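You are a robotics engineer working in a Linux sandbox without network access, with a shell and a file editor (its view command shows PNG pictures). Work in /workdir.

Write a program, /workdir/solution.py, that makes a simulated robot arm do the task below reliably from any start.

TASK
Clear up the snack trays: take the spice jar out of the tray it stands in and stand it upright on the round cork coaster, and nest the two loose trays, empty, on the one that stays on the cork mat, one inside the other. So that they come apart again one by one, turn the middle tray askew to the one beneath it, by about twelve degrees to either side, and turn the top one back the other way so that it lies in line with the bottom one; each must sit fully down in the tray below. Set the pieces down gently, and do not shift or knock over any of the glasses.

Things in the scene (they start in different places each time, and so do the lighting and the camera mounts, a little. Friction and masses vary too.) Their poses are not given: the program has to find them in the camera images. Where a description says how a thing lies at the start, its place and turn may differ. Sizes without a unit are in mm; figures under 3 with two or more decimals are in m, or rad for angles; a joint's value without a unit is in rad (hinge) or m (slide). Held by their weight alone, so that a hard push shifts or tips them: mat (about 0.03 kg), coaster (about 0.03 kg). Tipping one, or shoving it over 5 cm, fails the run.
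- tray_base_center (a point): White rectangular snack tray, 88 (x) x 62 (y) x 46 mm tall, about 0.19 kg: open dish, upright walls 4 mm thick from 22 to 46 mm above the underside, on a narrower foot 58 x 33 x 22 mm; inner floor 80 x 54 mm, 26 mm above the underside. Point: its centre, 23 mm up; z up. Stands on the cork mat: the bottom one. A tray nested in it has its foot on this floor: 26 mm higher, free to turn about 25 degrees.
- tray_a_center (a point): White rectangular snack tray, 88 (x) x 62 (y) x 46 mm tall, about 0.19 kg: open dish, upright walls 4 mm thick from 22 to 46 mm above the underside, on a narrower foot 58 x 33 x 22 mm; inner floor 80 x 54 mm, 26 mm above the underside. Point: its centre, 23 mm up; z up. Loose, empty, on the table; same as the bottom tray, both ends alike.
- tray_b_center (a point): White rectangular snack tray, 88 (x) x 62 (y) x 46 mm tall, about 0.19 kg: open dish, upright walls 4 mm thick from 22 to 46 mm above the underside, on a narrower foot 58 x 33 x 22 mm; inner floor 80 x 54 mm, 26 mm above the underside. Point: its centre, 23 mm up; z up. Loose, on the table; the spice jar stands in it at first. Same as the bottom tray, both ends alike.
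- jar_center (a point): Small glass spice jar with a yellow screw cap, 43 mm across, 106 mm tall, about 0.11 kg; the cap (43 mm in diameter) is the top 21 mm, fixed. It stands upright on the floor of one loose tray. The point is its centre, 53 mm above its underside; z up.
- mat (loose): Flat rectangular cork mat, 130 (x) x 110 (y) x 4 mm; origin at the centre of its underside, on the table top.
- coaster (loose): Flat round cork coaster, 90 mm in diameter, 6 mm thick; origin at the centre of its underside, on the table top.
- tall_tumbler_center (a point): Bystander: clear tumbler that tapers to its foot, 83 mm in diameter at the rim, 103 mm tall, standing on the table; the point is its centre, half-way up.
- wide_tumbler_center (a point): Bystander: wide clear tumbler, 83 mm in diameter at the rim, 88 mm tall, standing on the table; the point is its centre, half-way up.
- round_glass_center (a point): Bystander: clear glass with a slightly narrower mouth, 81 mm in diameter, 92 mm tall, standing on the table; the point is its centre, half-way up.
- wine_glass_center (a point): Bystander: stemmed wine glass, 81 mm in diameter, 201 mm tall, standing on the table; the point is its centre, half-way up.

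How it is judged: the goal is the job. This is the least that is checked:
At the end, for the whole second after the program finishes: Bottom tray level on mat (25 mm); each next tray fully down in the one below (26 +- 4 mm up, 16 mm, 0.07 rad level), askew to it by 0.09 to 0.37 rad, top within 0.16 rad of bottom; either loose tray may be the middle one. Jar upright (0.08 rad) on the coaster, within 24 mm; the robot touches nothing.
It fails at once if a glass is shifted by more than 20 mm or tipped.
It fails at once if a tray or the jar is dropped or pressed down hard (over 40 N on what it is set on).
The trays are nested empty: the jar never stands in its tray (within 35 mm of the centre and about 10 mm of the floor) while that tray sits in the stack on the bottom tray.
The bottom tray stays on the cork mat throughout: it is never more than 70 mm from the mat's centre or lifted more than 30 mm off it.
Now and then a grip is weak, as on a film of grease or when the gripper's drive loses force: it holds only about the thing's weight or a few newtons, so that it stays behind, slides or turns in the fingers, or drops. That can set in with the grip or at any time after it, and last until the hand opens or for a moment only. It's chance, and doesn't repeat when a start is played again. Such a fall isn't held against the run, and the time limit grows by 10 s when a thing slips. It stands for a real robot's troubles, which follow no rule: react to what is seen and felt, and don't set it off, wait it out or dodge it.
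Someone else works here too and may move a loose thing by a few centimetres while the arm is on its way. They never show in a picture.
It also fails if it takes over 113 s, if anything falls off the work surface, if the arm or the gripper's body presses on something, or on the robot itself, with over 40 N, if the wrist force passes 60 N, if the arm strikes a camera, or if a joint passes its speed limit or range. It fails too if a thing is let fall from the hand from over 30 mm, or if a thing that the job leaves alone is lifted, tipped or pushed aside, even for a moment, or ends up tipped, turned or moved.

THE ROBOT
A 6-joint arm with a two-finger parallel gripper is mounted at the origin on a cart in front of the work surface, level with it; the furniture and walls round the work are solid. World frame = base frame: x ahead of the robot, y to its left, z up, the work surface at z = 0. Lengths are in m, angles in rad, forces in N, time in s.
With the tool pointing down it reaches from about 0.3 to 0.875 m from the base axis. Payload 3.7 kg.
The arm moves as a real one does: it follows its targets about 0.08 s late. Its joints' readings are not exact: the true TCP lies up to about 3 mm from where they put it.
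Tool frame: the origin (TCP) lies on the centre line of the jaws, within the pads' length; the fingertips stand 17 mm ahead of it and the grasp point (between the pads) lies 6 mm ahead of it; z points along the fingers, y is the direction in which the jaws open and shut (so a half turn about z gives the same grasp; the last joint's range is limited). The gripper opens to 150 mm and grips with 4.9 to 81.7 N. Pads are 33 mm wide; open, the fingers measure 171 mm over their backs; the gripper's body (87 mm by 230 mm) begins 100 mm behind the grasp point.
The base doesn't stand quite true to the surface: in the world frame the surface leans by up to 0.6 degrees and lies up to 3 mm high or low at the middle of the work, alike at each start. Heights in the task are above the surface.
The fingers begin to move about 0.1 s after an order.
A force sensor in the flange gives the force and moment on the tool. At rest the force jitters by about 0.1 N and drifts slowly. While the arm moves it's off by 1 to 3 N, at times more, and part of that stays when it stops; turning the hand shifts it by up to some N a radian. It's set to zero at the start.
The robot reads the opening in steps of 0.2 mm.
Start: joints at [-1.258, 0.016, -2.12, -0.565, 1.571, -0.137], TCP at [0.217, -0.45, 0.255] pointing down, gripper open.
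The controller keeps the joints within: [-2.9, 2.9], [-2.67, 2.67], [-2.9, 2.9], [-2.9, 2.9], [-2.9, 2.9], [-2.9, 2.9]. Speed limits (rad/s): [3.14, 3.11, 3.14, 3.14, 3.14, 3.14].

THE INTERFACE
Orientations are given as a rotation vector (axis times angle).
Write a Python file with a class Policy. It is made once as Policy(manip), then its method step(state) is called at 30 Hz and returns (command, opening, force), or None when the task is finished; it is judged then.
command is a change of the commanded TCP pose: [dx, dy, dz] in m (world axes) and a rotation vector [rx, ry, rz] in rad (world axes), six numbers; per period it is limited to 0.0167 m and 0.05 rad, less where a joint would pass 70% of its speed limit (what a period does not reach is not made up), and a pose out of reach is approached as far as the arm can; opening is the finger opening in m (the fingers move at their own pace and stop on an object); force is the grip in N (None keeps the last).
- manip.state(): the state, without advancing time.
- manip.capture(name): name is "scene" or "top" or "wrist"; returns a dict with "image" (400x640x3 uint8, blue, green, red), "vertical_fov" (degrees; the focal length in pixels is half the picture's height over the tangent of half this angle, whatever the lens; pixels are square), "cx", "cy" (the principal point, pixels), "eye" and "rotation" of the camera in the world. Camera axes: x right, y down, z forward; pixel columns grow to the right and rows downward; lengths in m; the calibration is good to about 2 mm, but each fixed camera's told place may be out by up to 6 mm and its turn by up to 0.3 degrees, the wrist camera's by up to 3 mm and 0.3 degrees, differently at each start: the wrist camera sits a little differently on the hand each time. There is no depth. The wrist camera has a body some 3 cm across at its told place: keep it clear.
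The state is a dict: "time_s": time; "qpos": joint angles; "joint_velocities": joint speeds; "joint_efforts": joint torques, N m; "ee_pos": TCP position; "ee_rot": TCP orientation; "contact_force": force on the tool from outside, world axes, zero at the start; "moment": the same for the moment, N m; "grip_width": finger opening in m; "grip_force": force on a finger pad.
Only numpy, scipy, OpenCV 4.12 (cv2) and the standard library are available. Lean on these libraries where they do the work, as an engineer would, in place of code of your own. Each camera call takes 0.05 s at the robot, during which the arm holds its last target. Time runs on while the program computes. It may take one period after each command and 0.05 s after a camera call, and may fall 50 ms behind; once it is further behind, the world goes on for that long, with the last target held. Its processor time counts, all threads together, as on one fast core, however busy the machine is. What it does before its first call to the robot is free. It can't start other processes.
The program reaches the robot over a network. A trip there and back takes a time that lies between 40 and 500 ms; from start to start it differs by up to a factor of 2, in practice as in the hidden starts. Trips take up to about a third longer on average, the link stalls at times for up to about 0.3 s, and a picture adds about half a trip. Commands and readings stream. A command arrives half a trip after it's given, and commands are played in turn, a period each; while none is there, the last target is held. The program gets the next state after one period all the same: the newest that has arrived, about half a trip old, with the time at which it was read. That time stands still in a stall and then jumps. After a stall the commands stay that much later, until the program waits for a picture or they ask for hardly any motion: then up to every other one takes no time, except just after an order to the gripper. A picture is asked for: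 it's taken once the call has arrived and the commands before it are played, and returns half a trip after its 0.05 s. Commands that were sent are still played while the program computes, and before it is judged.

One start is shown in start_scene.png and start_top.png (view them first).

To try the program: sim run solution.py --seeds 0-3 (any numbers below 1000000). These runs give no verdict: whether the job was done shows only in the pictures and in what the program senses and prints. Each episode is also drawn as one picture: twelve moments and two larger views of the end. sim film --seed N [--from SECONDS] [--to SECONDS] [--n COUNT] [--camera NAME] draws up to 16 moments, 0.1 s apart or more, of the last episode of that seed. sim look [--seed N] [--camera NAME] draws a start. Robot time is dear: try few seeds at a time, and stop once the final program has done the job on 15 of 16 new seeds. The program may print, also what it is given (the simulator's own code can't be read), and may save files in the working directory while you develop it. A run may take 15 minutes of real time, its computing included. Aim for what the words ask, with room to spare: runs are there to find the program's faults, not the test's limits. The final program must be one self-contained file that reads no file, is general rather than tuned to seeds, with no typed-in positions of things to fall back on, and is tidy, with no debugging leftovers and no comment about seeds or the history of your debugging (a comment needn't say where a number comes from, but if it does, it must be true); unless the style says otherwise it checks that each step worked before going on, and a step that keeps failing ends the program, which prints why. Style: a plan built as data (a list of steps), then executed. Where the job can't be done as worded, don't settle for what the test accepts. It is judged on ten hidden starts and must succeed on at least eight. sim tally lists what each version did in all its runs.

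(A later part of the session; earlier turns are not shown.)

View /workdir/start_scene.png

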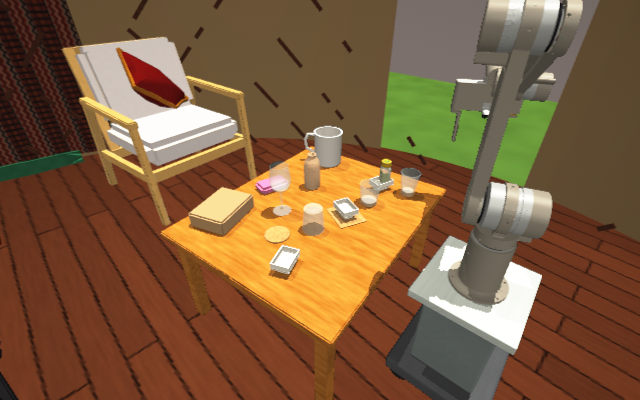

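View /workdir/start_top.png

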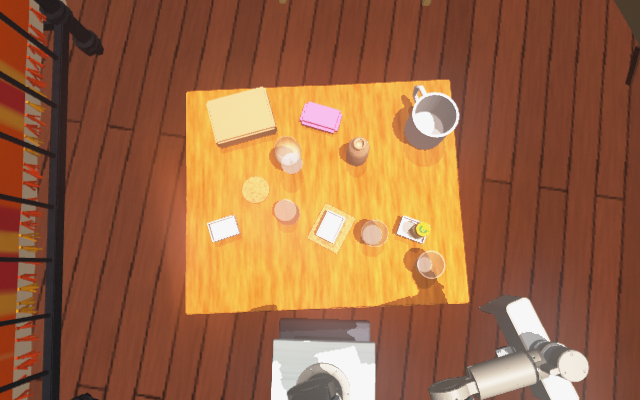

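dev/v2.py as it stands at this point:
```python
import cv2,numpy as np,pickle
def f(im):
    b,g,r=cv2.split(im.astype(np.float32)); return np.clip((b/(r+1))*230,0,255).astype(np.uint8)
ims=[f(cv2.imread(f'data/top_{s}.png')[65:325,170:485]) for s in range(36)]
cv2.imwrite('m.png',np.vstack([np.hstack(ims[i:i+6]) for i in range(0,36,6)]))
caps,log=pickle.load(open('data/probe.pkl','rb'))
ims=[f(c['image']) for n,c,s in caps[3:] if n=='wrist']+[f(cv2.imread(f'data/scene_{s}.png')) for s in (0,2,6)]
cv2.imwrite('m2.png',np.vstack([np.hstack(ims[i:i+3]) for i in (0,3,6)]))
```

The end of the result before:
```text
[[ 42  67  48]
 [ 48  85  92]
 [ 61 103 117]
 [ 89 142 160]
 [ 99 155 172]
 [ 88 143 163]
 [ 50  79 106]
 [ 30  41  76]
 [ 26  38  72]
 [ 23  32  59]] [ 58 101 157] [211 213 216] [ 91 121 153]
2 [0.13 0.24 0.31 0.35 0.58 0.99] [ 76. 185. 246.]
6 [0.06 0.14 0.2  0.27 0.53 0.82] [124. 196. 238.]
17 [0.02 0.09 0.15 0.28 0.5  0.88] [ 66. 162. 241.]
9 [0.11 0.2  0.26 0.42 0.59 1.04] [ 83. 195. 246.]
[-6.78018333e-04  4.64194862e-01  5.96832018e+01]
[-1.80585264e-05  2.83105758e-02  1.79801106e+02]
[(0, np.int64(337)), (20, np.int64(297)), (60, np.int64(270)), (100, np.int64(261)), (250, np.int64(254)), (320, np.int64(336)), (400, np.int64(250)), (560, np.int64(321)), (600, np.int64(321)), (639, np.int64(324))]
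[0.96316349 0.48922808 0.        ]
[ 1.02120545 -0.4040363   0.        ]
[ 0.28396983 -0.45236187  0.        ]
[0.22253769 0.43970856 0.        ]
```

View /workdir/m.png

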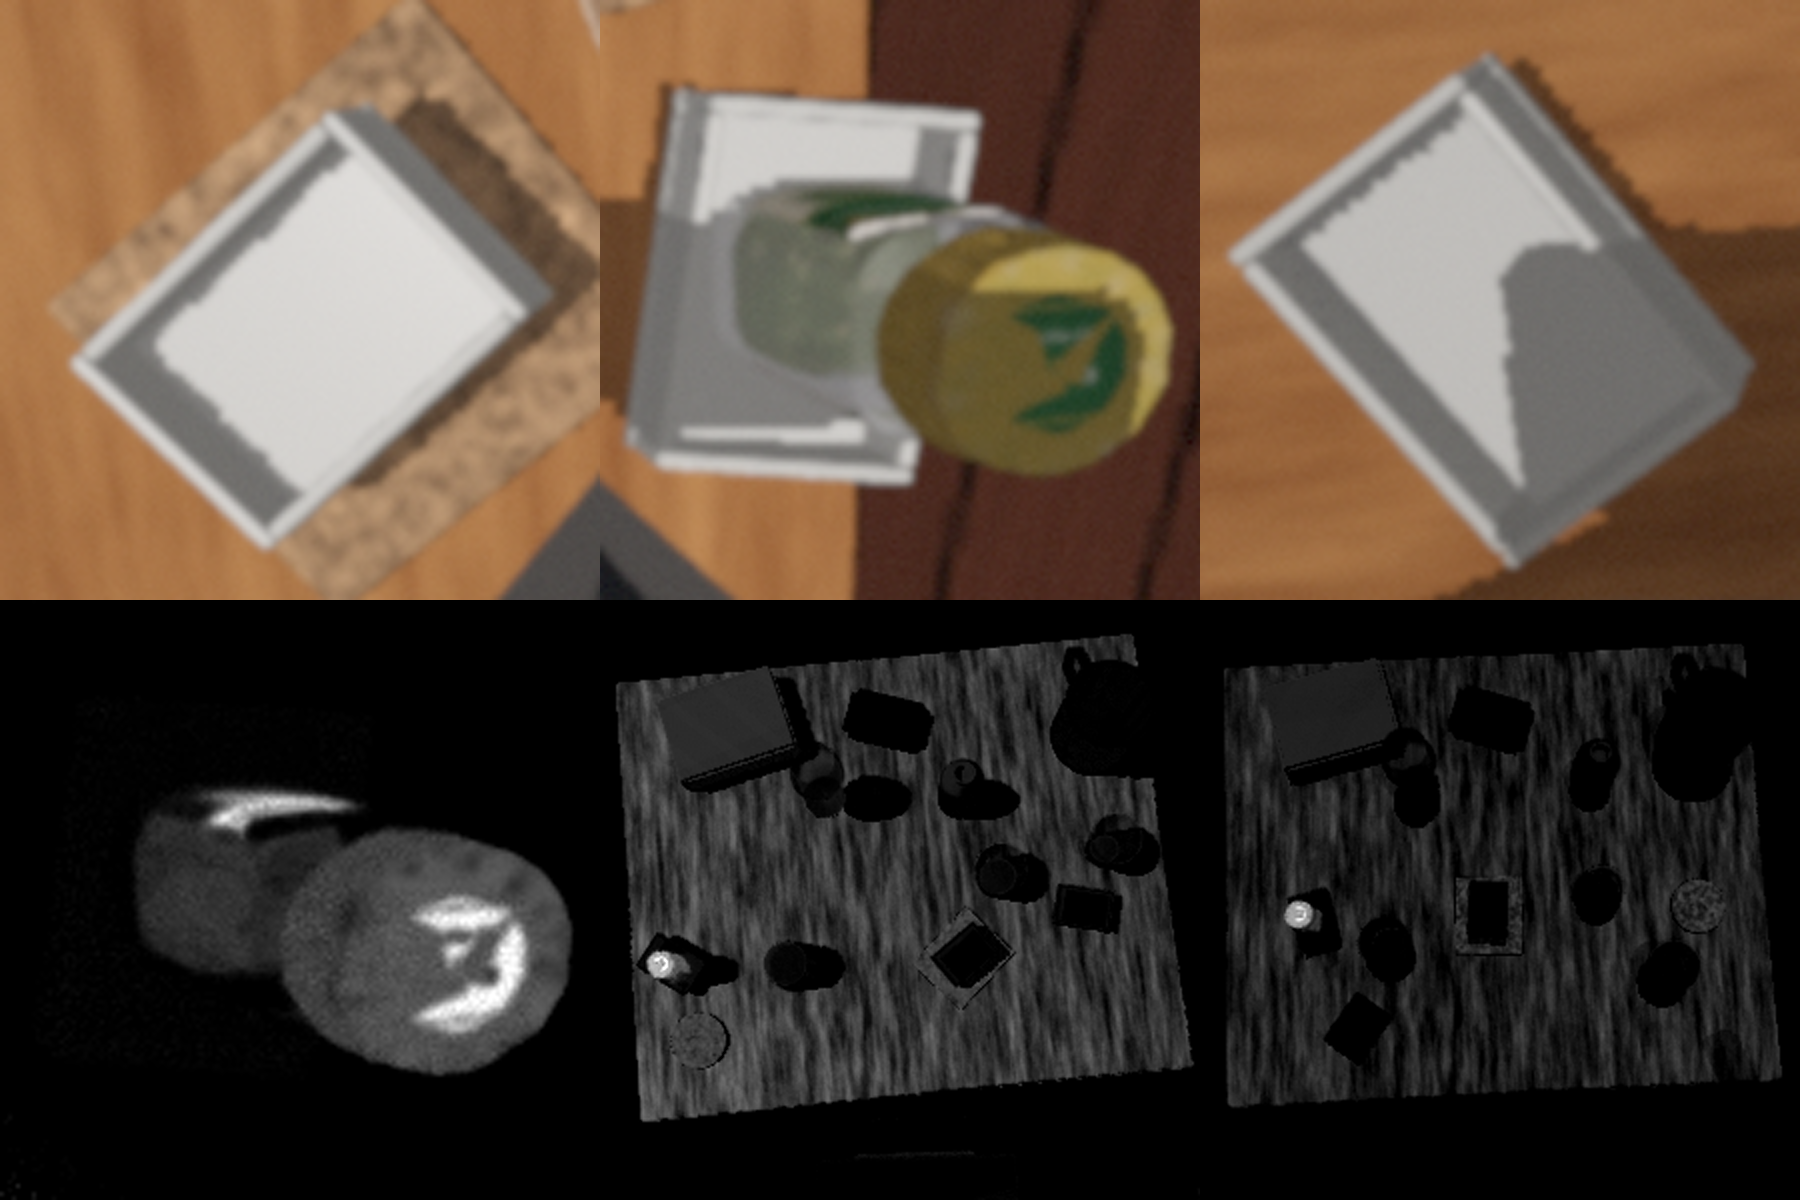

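```bash
cd /workdir; cat > dev/part1.py <<'E'
"""Stand the spice jar on the coaster and nest the two loose trays on the one on the mat.

The fixed cameras give a map of the table, the wrist camera locates each thing just before it
is gripped or something is set on it, and the force sensor ends each set-down. The job is a
list of steps (see make_plan); each is checked, and tried again if it did not work.
"""
from dataclasses import dataclass, field, replace

import cv2
import numpy as np
from scipy import ndimage, optimize, sparse
from scipy.sparse.csgraph import dijkstra
from scipy.spatial.transform import Rotation

cv2.setNumThreads(1)

RATE = 30.0
UP = np.array([0.0, 0.0, 1.0])

# The things (m, rad).
TRAY_LENGTH, TRAY_WIDTH, TRAY_HEIGHT, TRAY_FOOT, TRAY_FLOOR = 0.088, 0.062, 0.046, 0.022, 0.026
JAR_RADIUS, JAR_HEIGHT, CAP_HEIGHT = 0.0215, 0.106, 0.021
COASTER_RADIUS, COASTER_HEIGHT = 0.045, 0.006
MAT_HEIGHT = 0.004
TUMBLER_RADIUS, TUMBLER_HEIGHT, TUMBLER_COUNT = 0.0415, 0.103, 3
TALLEST = 0.205
SKEW = np.radians(12)

# The hand (m); heights are measured up from the fingertips.
TIP_AHEAD = 0.017
FINGER_HALF_WIDTH, FINGER_THICKNESS = 0.0165, 0.014
BODY_HALF_SIZE, BODY_HEIGHT = (0.0435, 0.115), 0.111
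CAMERA_AHEAD, CAMERA_HEIGHT = 0.073, 0.185

CELL = 0.005


class StepFailed(Exception):
    """A step did not work; the message says why."""


def wrap(angle, period=2 * np.pi):
    return (angle + period / 2) % period - period / 2


def turn(yaw):
    return Rotation.from_rotvec(yaw * UP)


def ramp(value, low, high):
    return np.clip((value - low) / (high - low), 0, 1)


def disc(radius):
    size = 2 * int(round(radius)) + 1
    return cv2.getStructuringElement(cv2.MORPH_ELLIPSE, (size, size))


def grow(mask, radius):
    return cv2.dilate(mask.astype(np.uint8), disc(radius)) > 0


def fill(size, polygons):
    """Mask of the convex hulls of some sets of pixel points."""
    mask = np.zeros(size, np.uint8)
    for points in polygons:
        cv2.fillConvexPoly(mask, cv2.convexHull(np.round(points * 16).astype(np.int32)), 1, shift=4)
    return mask > 0


# ---------------------------------------------------------------- shapes and things

@dataclass(frozen=True, eq=False)
class Shape:
    """An upright prism: the part of a thing that the cameras look for."""
    colour: str
    corners: np.ndarray
    points: np.ndarray      # samples of the outline, with their outward normals
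    normals: np.ndarray
    low: float
    high: float

    @classmethod
    def box(cls, colour, length, width, low, high):
        corners = np.array([[1, 1], [-1, 1], [-1, -1], [1, -1]]) * [length / 2, width / 2]
        points, normals = [], []
        for start, end in zip(corners, np.roll(corners, -1, axis=0)):
            side = np.linalg.norm(end - start)
            along = (end - start) / side
            for distance in np.arange(0.005, side - 0.004, 0.002):
                points.append(start + distance * along)
                normals.append([along[1], -along[0]])
        return cls(colour, corners, np.array(points), np.array(normals), low, high)

    @classmethod
    def round(cls, colour, radius, low, high):
        angles = np.linspace(0, 2 * np.pi, 72, endpoint=False)
        normals = np.c_[np.cos(angles), np.sin(angles)]
        return cls(colour, radius * normals, radius * normals, normals, low, high)

    @property
    def radius(self):
        return np.linalg.norm(self.corners, axis=1).max()


TRAY = Shape.box("white", TRAY_LENGTH, TRAY_WIDTH, TRAY_FOOT, TRAY_HEIGHT)
CAP = Shape.round("yellow", JAR_RADIUS, JAR_HEIGHT - CAP_HEIGHT, JAR_HEIGHT)
COASTER = Shape.round("cork", COASTER_RADIUS, 0.0, COASTER_HEIGHT)
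TUMBLER = Shape.round("glass", TUMBLER_RADIUS, 0.0, 0.093)


@dataclass(frozen=True, eq=False)
class Thing:
    shape: Shape
    pos: np.ndarray         # centre of the underside
    rot: Rotation = field(default_factory=Rotation.identity)

    @property
    def yaw(self):
        ahead = self.rot.apply([1, 0, 0])
        return np.arctan2(ahead[1], ahead[0])

    @property
    def tilt(self):
        return np.arccos(np.clip(self.rot.apply(UP)[2], -1, 1))

    @property
    def top(self):
        return self.pos + self.rot.apply(self.shape.high * UP)

    def place(self, xy, z):
        """World points of points given in the thing's own frame."""
        return self.pos + self.rot.apply(np.c_[xy, np.broadcast_to(z, len(xy))])

    def moved(self, shift, rot=Rotation.identity(), pivot=np.zeros(3)):
        return replace(self, pos=pivot + rot.apply(self.pos - pivot) + shift, rot=rot * self.rot)

    def hull(self):
        low = self.shape.low if self.shape is TRAY else 0.0
        return np.vstack([self.place(self.shape.corners, z) for z in (low, self.shape.high)])

    def outline(self, eye):
        """Points of the silhouette seen from the eye, and their outward normals."""
        shape = self.shape
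        local_eye = self.rot.inv().apply(eye - self.pos)[:2]
        wall_shows = np.sum((local_eye - shape.points) * shape.normals, axis=1) > 0
        points = self.place(shape.points, np.where(wall_shows, shape.low, shape.high))
        return points, self.rot.apply(np.c_[shape.normals, np.zeros(len(points))])


def distance(a, b):
    """Distance along the table between two points."""
    return np.linalg.norm(a[:2] - b[:2])


@dataclass(frozen=True)
class Grid:
    """A square raster on a level plane: rows run along x, columns along y."""
    origin: np.ndarray
    cell: float
    count: int

    @classmethod
    def around(cls, centre, half_size, cell):
        half = int(half_size / cell)
        return cls(np.asarray(centre)[:2] - half * cell, cell, 2 * half + 1)

    @property
    def size(self):
        return self.count, self.count

    def index(self, points):
        return (np.asarray(points)[..., :2] - self.origin) / self.cell

    def position(self, index):
        return self.origin + np.asarray(index) * self.cell

    def footprint(self, things):
        return fill(self.size, [self.index(t.place(t.shape.corners, 0.0))[:, ::-1] for t in things])

    def within(self, centre, radius):
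        rows, cols = np.ogrid[:self.count, :self.count]
        row, col = self.index(centre)
        return np.hypot(rows - row, cols - col) * self.cell < radius

    def sample(self, raster, points):
        return ndimage.map_coordinates(raster, self.index(points).T, order=1, mode="nearest")


# ---------------------------------------------------------------- vision

class View:
    """One picture, with colour measures that shadows hardly change."""

    def __init__(self, shot):
        image = shot["image"].astype(np.float32)
        self.size = image.shape[:2]
        self.eye = np.asarray(shot["eye"], float)
        focal = self.size[0] / 2 / np.tan(np.radians(shot["vertical_fov"]) / 2)
        lens = np.array([[focal, 0, shot["cx"]], [0, focal, shot["cy"]], [0, 0, 1]])
        self.matrix = lens @ Rotation.from_rotvec(shot["rotation"]).as_matrix().T
        blue, green, red = cv2.split(image + 1)
        brightest = np.maximum(np.maximum(red, green), blue)
        greyness = np.minimum(np.minimum(red, green), blue) / brightest
        greenness = (2 * green - red - blue) / brightest
        self.wood = (green > 0.56 * red) & (greenness > -0.2) & (greyness < 0.45) & (red > green)
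        if self.wood.sum() < 1000:
            raise StepFailed("the table is not in the picture")
        self.chroma = red - blue
        wood_grey = np.median(greyness[self.wood])
        self.pale = (greyness - wood_grey) / (1 - wood_grey)    # 0 on wood, 1 on white
        wood_green = np.percentile(greenness[self.wood], 80)
        self.colours = {
            "white": ramp(self.pale, 0.45, 0.8),
            "glass": ramp(self.pale, 0.08, 0.25),
            "cork": ramp(self.pale, 0.03, 0.15) - ramp(self.pale, 0.3, 0.45),
            "yellow": ramp(greenness - wood_green, 0.05, 0.25) * ramp(blue / green, 0.85, 0.7),
        }
        self.hidden = np.zeros(self.size, bool)

    def project(self, points):
        pixels = (points - self.eye) @ self.matrix.T
        return pixels[..., :2] / pixels[..., 2:]

    def silhouette(self, things):
        return fill(self.size, [self.project(thing.hull()) for thing in things])

    def flatten(self, raster, grid, z, outside=0.0):
        """The picture as it falls on a level plane at height z."""
        corner = np.r_[grid.origin, z] - self.eye
        plane = np.c_[[0, grid.cell, 0], [grid.cell, 0, 0], corner]
        return cv2.warpPerspective(raster.astype(np.float32), self.matrix @ plane, grid.size,
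                                   flags=cv2.INTER_LINEAR | cv2.WARP_INVERSE_MAP, borderValue=outside)

    def match(self, things, grid, turns=(0.0,), ignore=(), allowed=None):
        """Where on the grid a group of things fits best; returns them moved there, and a score.

        The score is 1 when the outline is full of their colour and a band round it is free of it.
        """
        lead = things[-1]
        shape = lead.shape
        seen = ~(self.hidden | self.silhouette(ignore))
        signs = self.flatten((2 * self.colours[shape.colour] - 1) * seen, grid, lead.top[2] - 0.004)
        stamp = Grid.around(lead.pos, shape.radius + 0.02, grid.cell)
        best = (-np.inf, 0.0, None)
        for yaw in turns:
            inside = stamp.footprint([t.moved(0, turn(yaw), lead.pos) for t in things])
            band = grow(inside, 0.009 / grid.cell) & ~inside
            kernel = (inside / inside.sum() - band / band.sum()).astype(np.float32) / 2
            scores = cv2.filter2D(signs, -1, kernel, borderType=cv2.BORDER_CONSTANT)
            if allowed is not None:
                scores[~allowed] = -1
            if scores.max() > best[0]:
                best = (scores.max(), yaw, np.unravel_index(scores.argmax(), grid.size))
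        score, yaw, index = best
        shift = np.r_[grid.position(index) - lead.pos[:2], 0]
        return [t.moved(shift, turn(yaw), lead.pos) for t in things], score

    def edges(self, things, ignore, reach):
        """Seek the silhouette's edge within `reach` pixels of each outline point that is in view.

        Returns the points, their normals in the picture, and the edge pixels (nan where none).
        """
        blocked = self.hidden | grow(self.silhouette(ignore), 3)
        steps = np.arange(-reach - 3, reach + 4)
        found = []
        for thing in things:
            points, outward = thing.outline(self.eye)
            pixels = self.project(points)
            along = self.project(points + 0.001 * np.cross(thing.rot.apply(UP), outward)) - pixels
            normals = np.c_[along[:, 1], -along[:, 0]] / np.linalg.norm(along, axis=1)[:, None]
            normals *= np.sign(np.sum((self.project(points + 0.001 * outward) - pixels) * normals, 1))[:, None]
            lines = (pixels[:, None] + steps[:, None] * normals[:, None]).astype(np.float32)

            def profile(raster, outside=0.0):
                return cv2.remap(raster.astype(np.float32), lines, None, cv2.INTER_LINEAR, borderValue=outside)

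            others = self.silhouette([t for t in things if t is not thing])
            covered = profile(blocked | others, 1.0) > 0.5
            in_view = ~covered[:, reach + 3:reach + 7].any(axis=1)
            colour = profile(self.colours[thing.shape.colour])
            fall = np.where(covered[:, 6:], 0, colour[:, :-6] + colour[:, 2:-4] - colour[:, 4:-2] - colour[:, 6:])
            nearest = np.argmax(fall - 0.01 * np.abs(steps[3:-3]), axis=1)
            rows = np.arange(len(points))
            # White has no chroma in light or shade, so chroma places a tray's edge without bias.
            rising = profile(self.chroma) if thing.shape is TRAY else -colour
            window = nearest[:, None] + np.arange(6)
            weights = np.maximum(np.diff(rising, axis=1)[rows[:, None], window], 0) ** 2 + 1e-9
            offset = np.sum(weights * (steps[window] + 0.5), axis=1) / weights.sum(axis=1)
            offset[fall[rows, nearest] < 0.9] = np.nan
            found.append(np.c_[points, normals, pixels + offset[:, None] * normals][in_view])
        return np.split(np.vstack(found), [3, 5], axis=1)

    def fit(self, things, ignore=(), height_slack=0.005, tilt_slack=1e-4, reaches=(9, 5, 3)):
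        """Move a group of things rigidly onto the edges in the picture.

        Returns them, and the share of their visible outline that then lies on an edge.
        """
        slack = np.array([0.05, 0.05, height_slack, tilt_slack, tilt_slack,
                          0.5 if things[-1].shape is TRAY else 1e-4])
        pivot, start, change = things[-1].top, things, np.zeros(6)
        support = 0.0
        for reach in reaches:
            points, normals, pixels = self.edges(things, ignore, reach)
            good = np.isfinite(pixels[:, 0])
            if good.sum() < 15:
                return things, 0.0
            step = change * slack
            local = Rotation.from_rotvec(step[3:]).inv().apply(points[good] - pivot - step[:3])

            def misses(scaled):
                step = scaled * slack
                moved = pivot + step[:3] + Rotation.from_rotvec(step[3:]).apply(local)
                return np.r_[np.sum((self.project(moved) - pixels[good]) * normals[good], axis=1), scaled]

            result = optimize.least_squares(misses, change, loss="cauchy", f_scale=0.15 * reach + 0.3,
                                            x_scale="jac", ftol=1e-3, max_nfev=12)
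            change = result.x
            step = change * slack
            things = [t.moved(step[:3], Rotation.from_rotvec(step[3:]), pivot) for t in start]
            support = np.sum(np.abs(result.fun[:-6]) < 1.5) / len(points)
        return things, support


# ---------------------------------------------------------------- the map of the table

HALF_TURN = np.radians(np.arange(-90, 90, 7.5))


class Table:
    """What the fixed cameras show: the things to work with, and the heights of all else."""

    def __init__(self, top, side):
        self.grid = Grid.around((0.6, 0.0), 0.55, CELL)
        fine = Grid.around((0.6, 0.0), 0.55, 0.0035)
        self.surface = self.find_surface(top, self.grid)
        allowed = self.find_surface(top, fine)

        def take(shape, z, turns=(0.0,), ignore=()):
            (thing,), score = top.match([Thing(shape, z * UP)], fine, turns, ignore, allowed)
            allowed[fine.within(thing.pos, 0.055 if shape is not CAP else 0)] = False
            self.scores.append(score)
            return thing, score

        self.scores = []
        self.jar, score = take(CAP, TRAY_FLOOR)
        if score < 0.3:
            raise StepFailed("the jar is not to be seen")
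        trays = [take(TRAY, 0.0, HALF_TURN, [self.jar]) for _ in range(3)]
        self.trays = [top.fit([tray], [self.jar], 1e-4, reaches=(3, 2))[0][0] for tray, _ in trays]
        self.coaster, score = take(COASTER, 0.0)
        cork = top.flatten(top.colours["cork"], fine, MAT_HEIGHT)
        self.trays.sort(key=lambda t: -cork[fine.within(t.pos, 0.06)].mean())
        self.tumblers = [take(TUMBLER, 0.0)[0] for _ in range(TUMBLER_COUNT)]
        self.clutter = self.find_clutter(top, side)

    @staticmethod
    def find_surface(top, grid):
        wood = ndimage.binary_opening(top.flatten(top.wood, grid, 0.0) > 0.5, iterations=2)
        labels, _ = ndimage.label(wood)
        largest = labels == 1 + np.bincount(labels.ravel())[1:].argmax()
        return fill(grid.size, [cv2.boxPoints(cv2.minAreaRect(cv2.findNonZero(largest.astype(np.uint8))))])

    def find_clutter(self, top, side):
        """Heights of the unnamed things: the space that neither camera sees to be empty."""
        known = top.silhouette([self.jar, self.coaster, *self.trays, *self.tumblers])
        mat = top.silhouette([Thing(Shape.round("cork", 0.1, 0, MAT_HEIGHT), self.trays[0].pos)])
        unknown = (top.pale > np.where(mat, 0.45, 0.16)) & ~grow(known, 3)
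        unknown = ndimage.binary_opening(unknown, iterations=2)
        solid = grow(ndimage.binary_opening(side.pale > 0.12), 3)
        heights = np.zeros(self.grid.size, np.float32)
        for z in np.arange(0.0, TALLEST, 0.01):
            both = (top.flatten(unknown, self.grid, z) > 0.5) & (side.flatten(solid, self.grid, z, 1.0) > 0.5)
            heights[both & self.surface] = z + 0.005
        return heights
E
cat > dev/calib.py <<'E'
import cv2,numpy as np,pickle
from scipy.spatial.transform import Rotation as R
caps,_=pickle.load(open('data/probe.pkl','rb'))
def mask(im):
    b,g,r=cv2.split(im.astype(np.float32)+1); m=((g>.52*r)&(b<.5*r)&(r>170)).astype(np.uint8)
    m=cv2.morphologyEx(m,cv2.MORPH_OPEN,np.ones((9,9)))
    n,l,st,_=cv2.connectedComponentsWithStats(m); m=(l==1+st[1:,4].argmax()).astype(np.uint8)
    o=np.zeros_like(m); cv2.fillConvexPoly(o,cv2.convexHull(cv2.findNonZero(m)),1); return o
def feat(im):
    g=np.log(im[...,2].astype(np.float32)+im[...,1]+20); return g-cv2.GaussianBlur(g,(0,0),12)
out={}
for k,name in enumerate(('top','scene')):
    c=caps[k][1]; f=200/np.tan(np.radians(c['vertical_fov']/2)); K=np.array([[f,0,c['cx']],[0,f,c['cy']],[0,0,1]])
    Rm=R.from_rotvec(c['rotation']).as_matrix()
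    P=np.array([(x,y,0) for x in (.3,.6,.95) for y in (-.4,0,.4)],float); u=(P-c['eye'])@Rm@K.T; u=u[:,:2]/u[:,2:]
    m0=mask(c['image'])
    for s in range(40):
        im=cv2.imread(f'data/{name}_{s}.png'); m=mask(im)
        H=np.eye(3,dtype=np.float32)
        try:
            _,A=cv2.findTransformECC(cv2.GaussianBlur(m0.astype(np.float32),(0,0),6),cv2.GaussianBlur(m.astype(np.float32),(0,0),6),H[:2].copy(),cv2.MOTION_EUCLIDEAN); H[:2]=A
            for sg in (3,1):
                cc,H=cv2.findTransformECC(cv2.GaussianBlur(feat(c['image']),(0,0),sg),cv2.GaussianBlur(feat(im),(0,0),sg),H,cv2.MOTION_HOMOGRAPHY,(3,60,1e-5),cv2.dilate(m,np.ones((15,15))),1)
        except Exception as e: print(s,name,'fail')
        v=cv2.perspectiveTransform(u[None],H.astype(float))[0]
        rv=R.from_matrix(Rm.T).as_rotvec().reshape(3,1); tv=(-Rm.T@c['eye']).reshape(3,1)
        _,rv,tv=cv2.solvePnP(P,v,K,None,rv,tv,True); Q=R.from_rotvec(rv.ravel()).inv()
        out[s,name]=dict(c,image=im,eye=-Q.apply(tv.ravel()),rotation=Q.as_rotvec())
        if s<6: print(name,s,cc,out[s,name]['eye'].round(3))
pickle.dump(out,open('data/stills.pkl','wb'))
E
python3 dev/calib.py
cat > dev/t1.py <<'E'
import sys,pickle,time; sys.path.insert(0,'dev')
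from part1 import *
np.set_printoptions(precision=2,suppress=True,linewidth=200)
D=pickle.load(open('data/stills.pkl','rb')); ims=[]
for s in range(40):
    t=time.time(); top=View(D[s,'top']); T=Table(top,View(D[s,'scene'])); t=time.time()-t
    dm=min(distance(a.pos,b.pos) for a in T.trays+[T.coaster] for b in T.tumblers)
    print(s,np.array(T.scores),round(t,2),round(dm,3), round(min(distance(T.jar.pos,a.pos) for a in T.trays),3))
    im=np.dstack([top.flatten(D[s,'top']['image'][...,i],T.grid,0.04) for i in range(3)]).astype(np.uint8)
    hm=cv2.applyColorMap((T.clutter/.21*255).astype(np.uint8),cv2.COLORMAP_JET); im[T.clutter>0]=hm[T.clutter>0]; im[~T.surface]//=3
    im=cv2.resize(im,None,fx=1.8,fy=1.8)
    for th,c in [(T.jar,(0,0,0)),(T.coaster,(0,160,0)),(T.trays[0],(0,0,255))]+[(x,(255,0,255)) for x in T.trays[1:]]+[(x,(255,0,0)) for x in T.tumblers]:
        cv2.polylines(im,[((T.grid.index(th.place(th.shape.corners,0))[:,::-1]+.5)*1.8-.5).round().astype(np.int32)],True,c)
    ims.append(im[::-1,::-1][55:330,20:380])
for k in (0,1): cv2.imwrite(f'm{k}.png',np.vstack([np.hstack(ims[i:i+5]) for i in range(20*k,20*k+20,5)]))
E
python3 dev/t1.py
```

View /workdir/m0.png

View /workdir/m1.png

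```text
top 0 0.9999791238158502 [0.386 0.023 1.39 ]
top 1 0.8234039041145245 [0.391 0.013 1.39 ]
top 2 0.7851668616479437 [0.375 0.018 1.413]
top 3 0.8258049977951785 [0.38  0.007 1.406]
top 4 0.8363599415423476 [0.394 0.009 1.389]
top 5 0.8064131857026255 [0.358 0.014 1.415]
scene 0 0.9999885293155962 [-0.083  0.805  0.754]
scene 1 0.8033385647479007 [-0.068  0.818  0.766]
scene 2 0.7765024855547317 [-0.084  0.799  0.768]
scene 3 0.8095266129217622 [-0.076  0.815  0.775]
scene 4 0.8271140245777501 [-0.069  0.825  0.785]
scene 5 0.790581426371421 [-0.07   0.833  0.77 ]
11 scene fail
20 scene fail
23 scene fail
0 [0.75 0.9  0.9  0.7  0.59 0.86 0.85 0.78] 0.44 0.144 0.317
1 [0.77 0.9  0.87 0.63 0.57 0.87 0.85 0.83] 0.42 0.109 0.009
2 [0.7  0.9  0.89 0.7  0.42 0.87 0.87 0.75] 0.41 0.11 0.375
3 [0.77 0.89 0.88 0.68 0.57 0.89 0.86 0.8 ] 0.41 0.108 0.416
4 [0.73 0.88 0.88 0.62 0.51 0.92 0.85 0.8 ] 0.42 0.146 0.002
5 [0.69 0.89 0.84 0.63 0.26 0.92 0.86 0.83] 0.41 0.273 0.153
6 [0.77 0.9  0.89 0.63 0.87 0.92 0.89 0.86] 0.41 0.122 0.005
7 [0.78 0.93 0.9  0.65 0.58 0.9  0.85 0.83] 0.42 0.119 0.298
8 [0.73 0.9  0.88 0.66 0.33 0.91 0.89 0.8 ] 0.42 0.142 0.009
9 [0.75 0.87 0.83 0.62 0.33 0.92 0.9  0.85] 0.43 0.121 0.012
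10 [0.71 0.87 0.86 0.67 0.39 0.85 0.83 0.83] 0.43 0.134 0.277
11 [0.75 0.88 0.85 0.67 0.65 0.85 0.85 0.8 ] 0.43 0.146 0.135
12 [0.72 0.88 0.81 0.66 0.31 0.9  0.9  0.82] 0.43 0.106 0.014
13 [0.76 0.9  0.87 0.67 0.58 0.9  0.83 0.72] 0.43 0.118 0.267
14 [0.64 0.86 0.83 0.66 0.32 0.89 0.88 0.86] 0.43 0.134 0.013
15 [0.7  0.89 0.87 0.65 0.61 0.84 0.82 0.81] 0.43 0.164 0.004
16 [0.74 0.88 0.85 0.64 0.37 0.9  0.84 0.82] 0.42 0.193 0.249
17 [0.74 0.91 0.87 0.58 0.69 0.9  0.8  0.78] 0.42 0.145 0.008
18 [0.76 0.89 0.89 0.68 0.72 0.87 0.84 0.82] 0.43 0.113 0.339
19 [0.72 0.89 0.88 0.67 0.56 0.91 0.86 0.84] 0.44 0.124 0.004
20 [0.76 0.91 0.89 0.64 0.82 0.9  0.86 0.81] 0.44 0.12 0.198
21 [0.74 0.87 0.87 0.66 0.41 0.87 0.82 0.78] 0.44 0.133 0.003
22 [0.71 0.9  0.89 0.64 0.41 0.92 0.85 0.8 ] 0.44 0.167 0.004
23 [0.76 0.9  0.86 0.6  0.76 0.9  0.85 0.76] 0.44 0.152 0.014
24 [0.77 0.87 0.83 0.6  0.33 0.92 0.9  0.84] 0.43 0.061 0.006
25 [0.76 0.89 0.88 0.64 0.83 0.79 0.78 0.75] 0.43 0.117 0.006
26 [0.76 0.9  0.86 0.64 0.27 0.93 0.91 0.88] 0.45 0.178 0.191
27 [0.76 0.91 0.86 0.66 0.23 0.91 0.84 0.83] 0.45 0.121 0.003
28 [0.77 0.9  0.87 0.65 0.4  0.91 0.84 0.75] 0.44 0.129 0.247
29 [0.74 0.9  0.89 0.68 0.41 0.9  0.85 0.84] 0.41 0.149 0.3
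30 [0.79 0.89 0.85 0.68 0.49 0.91 0.85 0.78] 0.41 0.112 0.011
31 [0.79 0.91 0.85 0.71 0.48 0.91 0.89 0.86] 0.4 0.146 0.16
32 [0.77 0.89 0.88 0.65 0.63 0.92 0.85 0.79] 0.41 0.129 0.007
33 [0.74 0.91 0.86 0.65 0.31 0.91 0.85 0.82] 0.41 0.138 0.005
34 [0.72 0.91 0.84 0.61 0.85 0.92 0.87 0.84] 0.41 0.155 0.008
35 [0.7  0.89 0.88 0.65 0.55 0.89 0.84 0.79] 0.42 0.139 0.269
36 [0.75 0.89 0.89 0.61 0.77 0.9  0.87 0.83] 0.4 0.133 0.008
37 [0.74 0.89 0.88 0.61 0.35 0.93 0.92 0.84] 0.42 0.118 0.241
38 [0.74 0.9  0.88 0.62 0.79 0.91 0.85 0.85] 0.41 0.129 0.003
39 [0.74 0.9  0.88 0.67 0.22 0.92 0.91 0.83] 0.41 0.117 0.011
```

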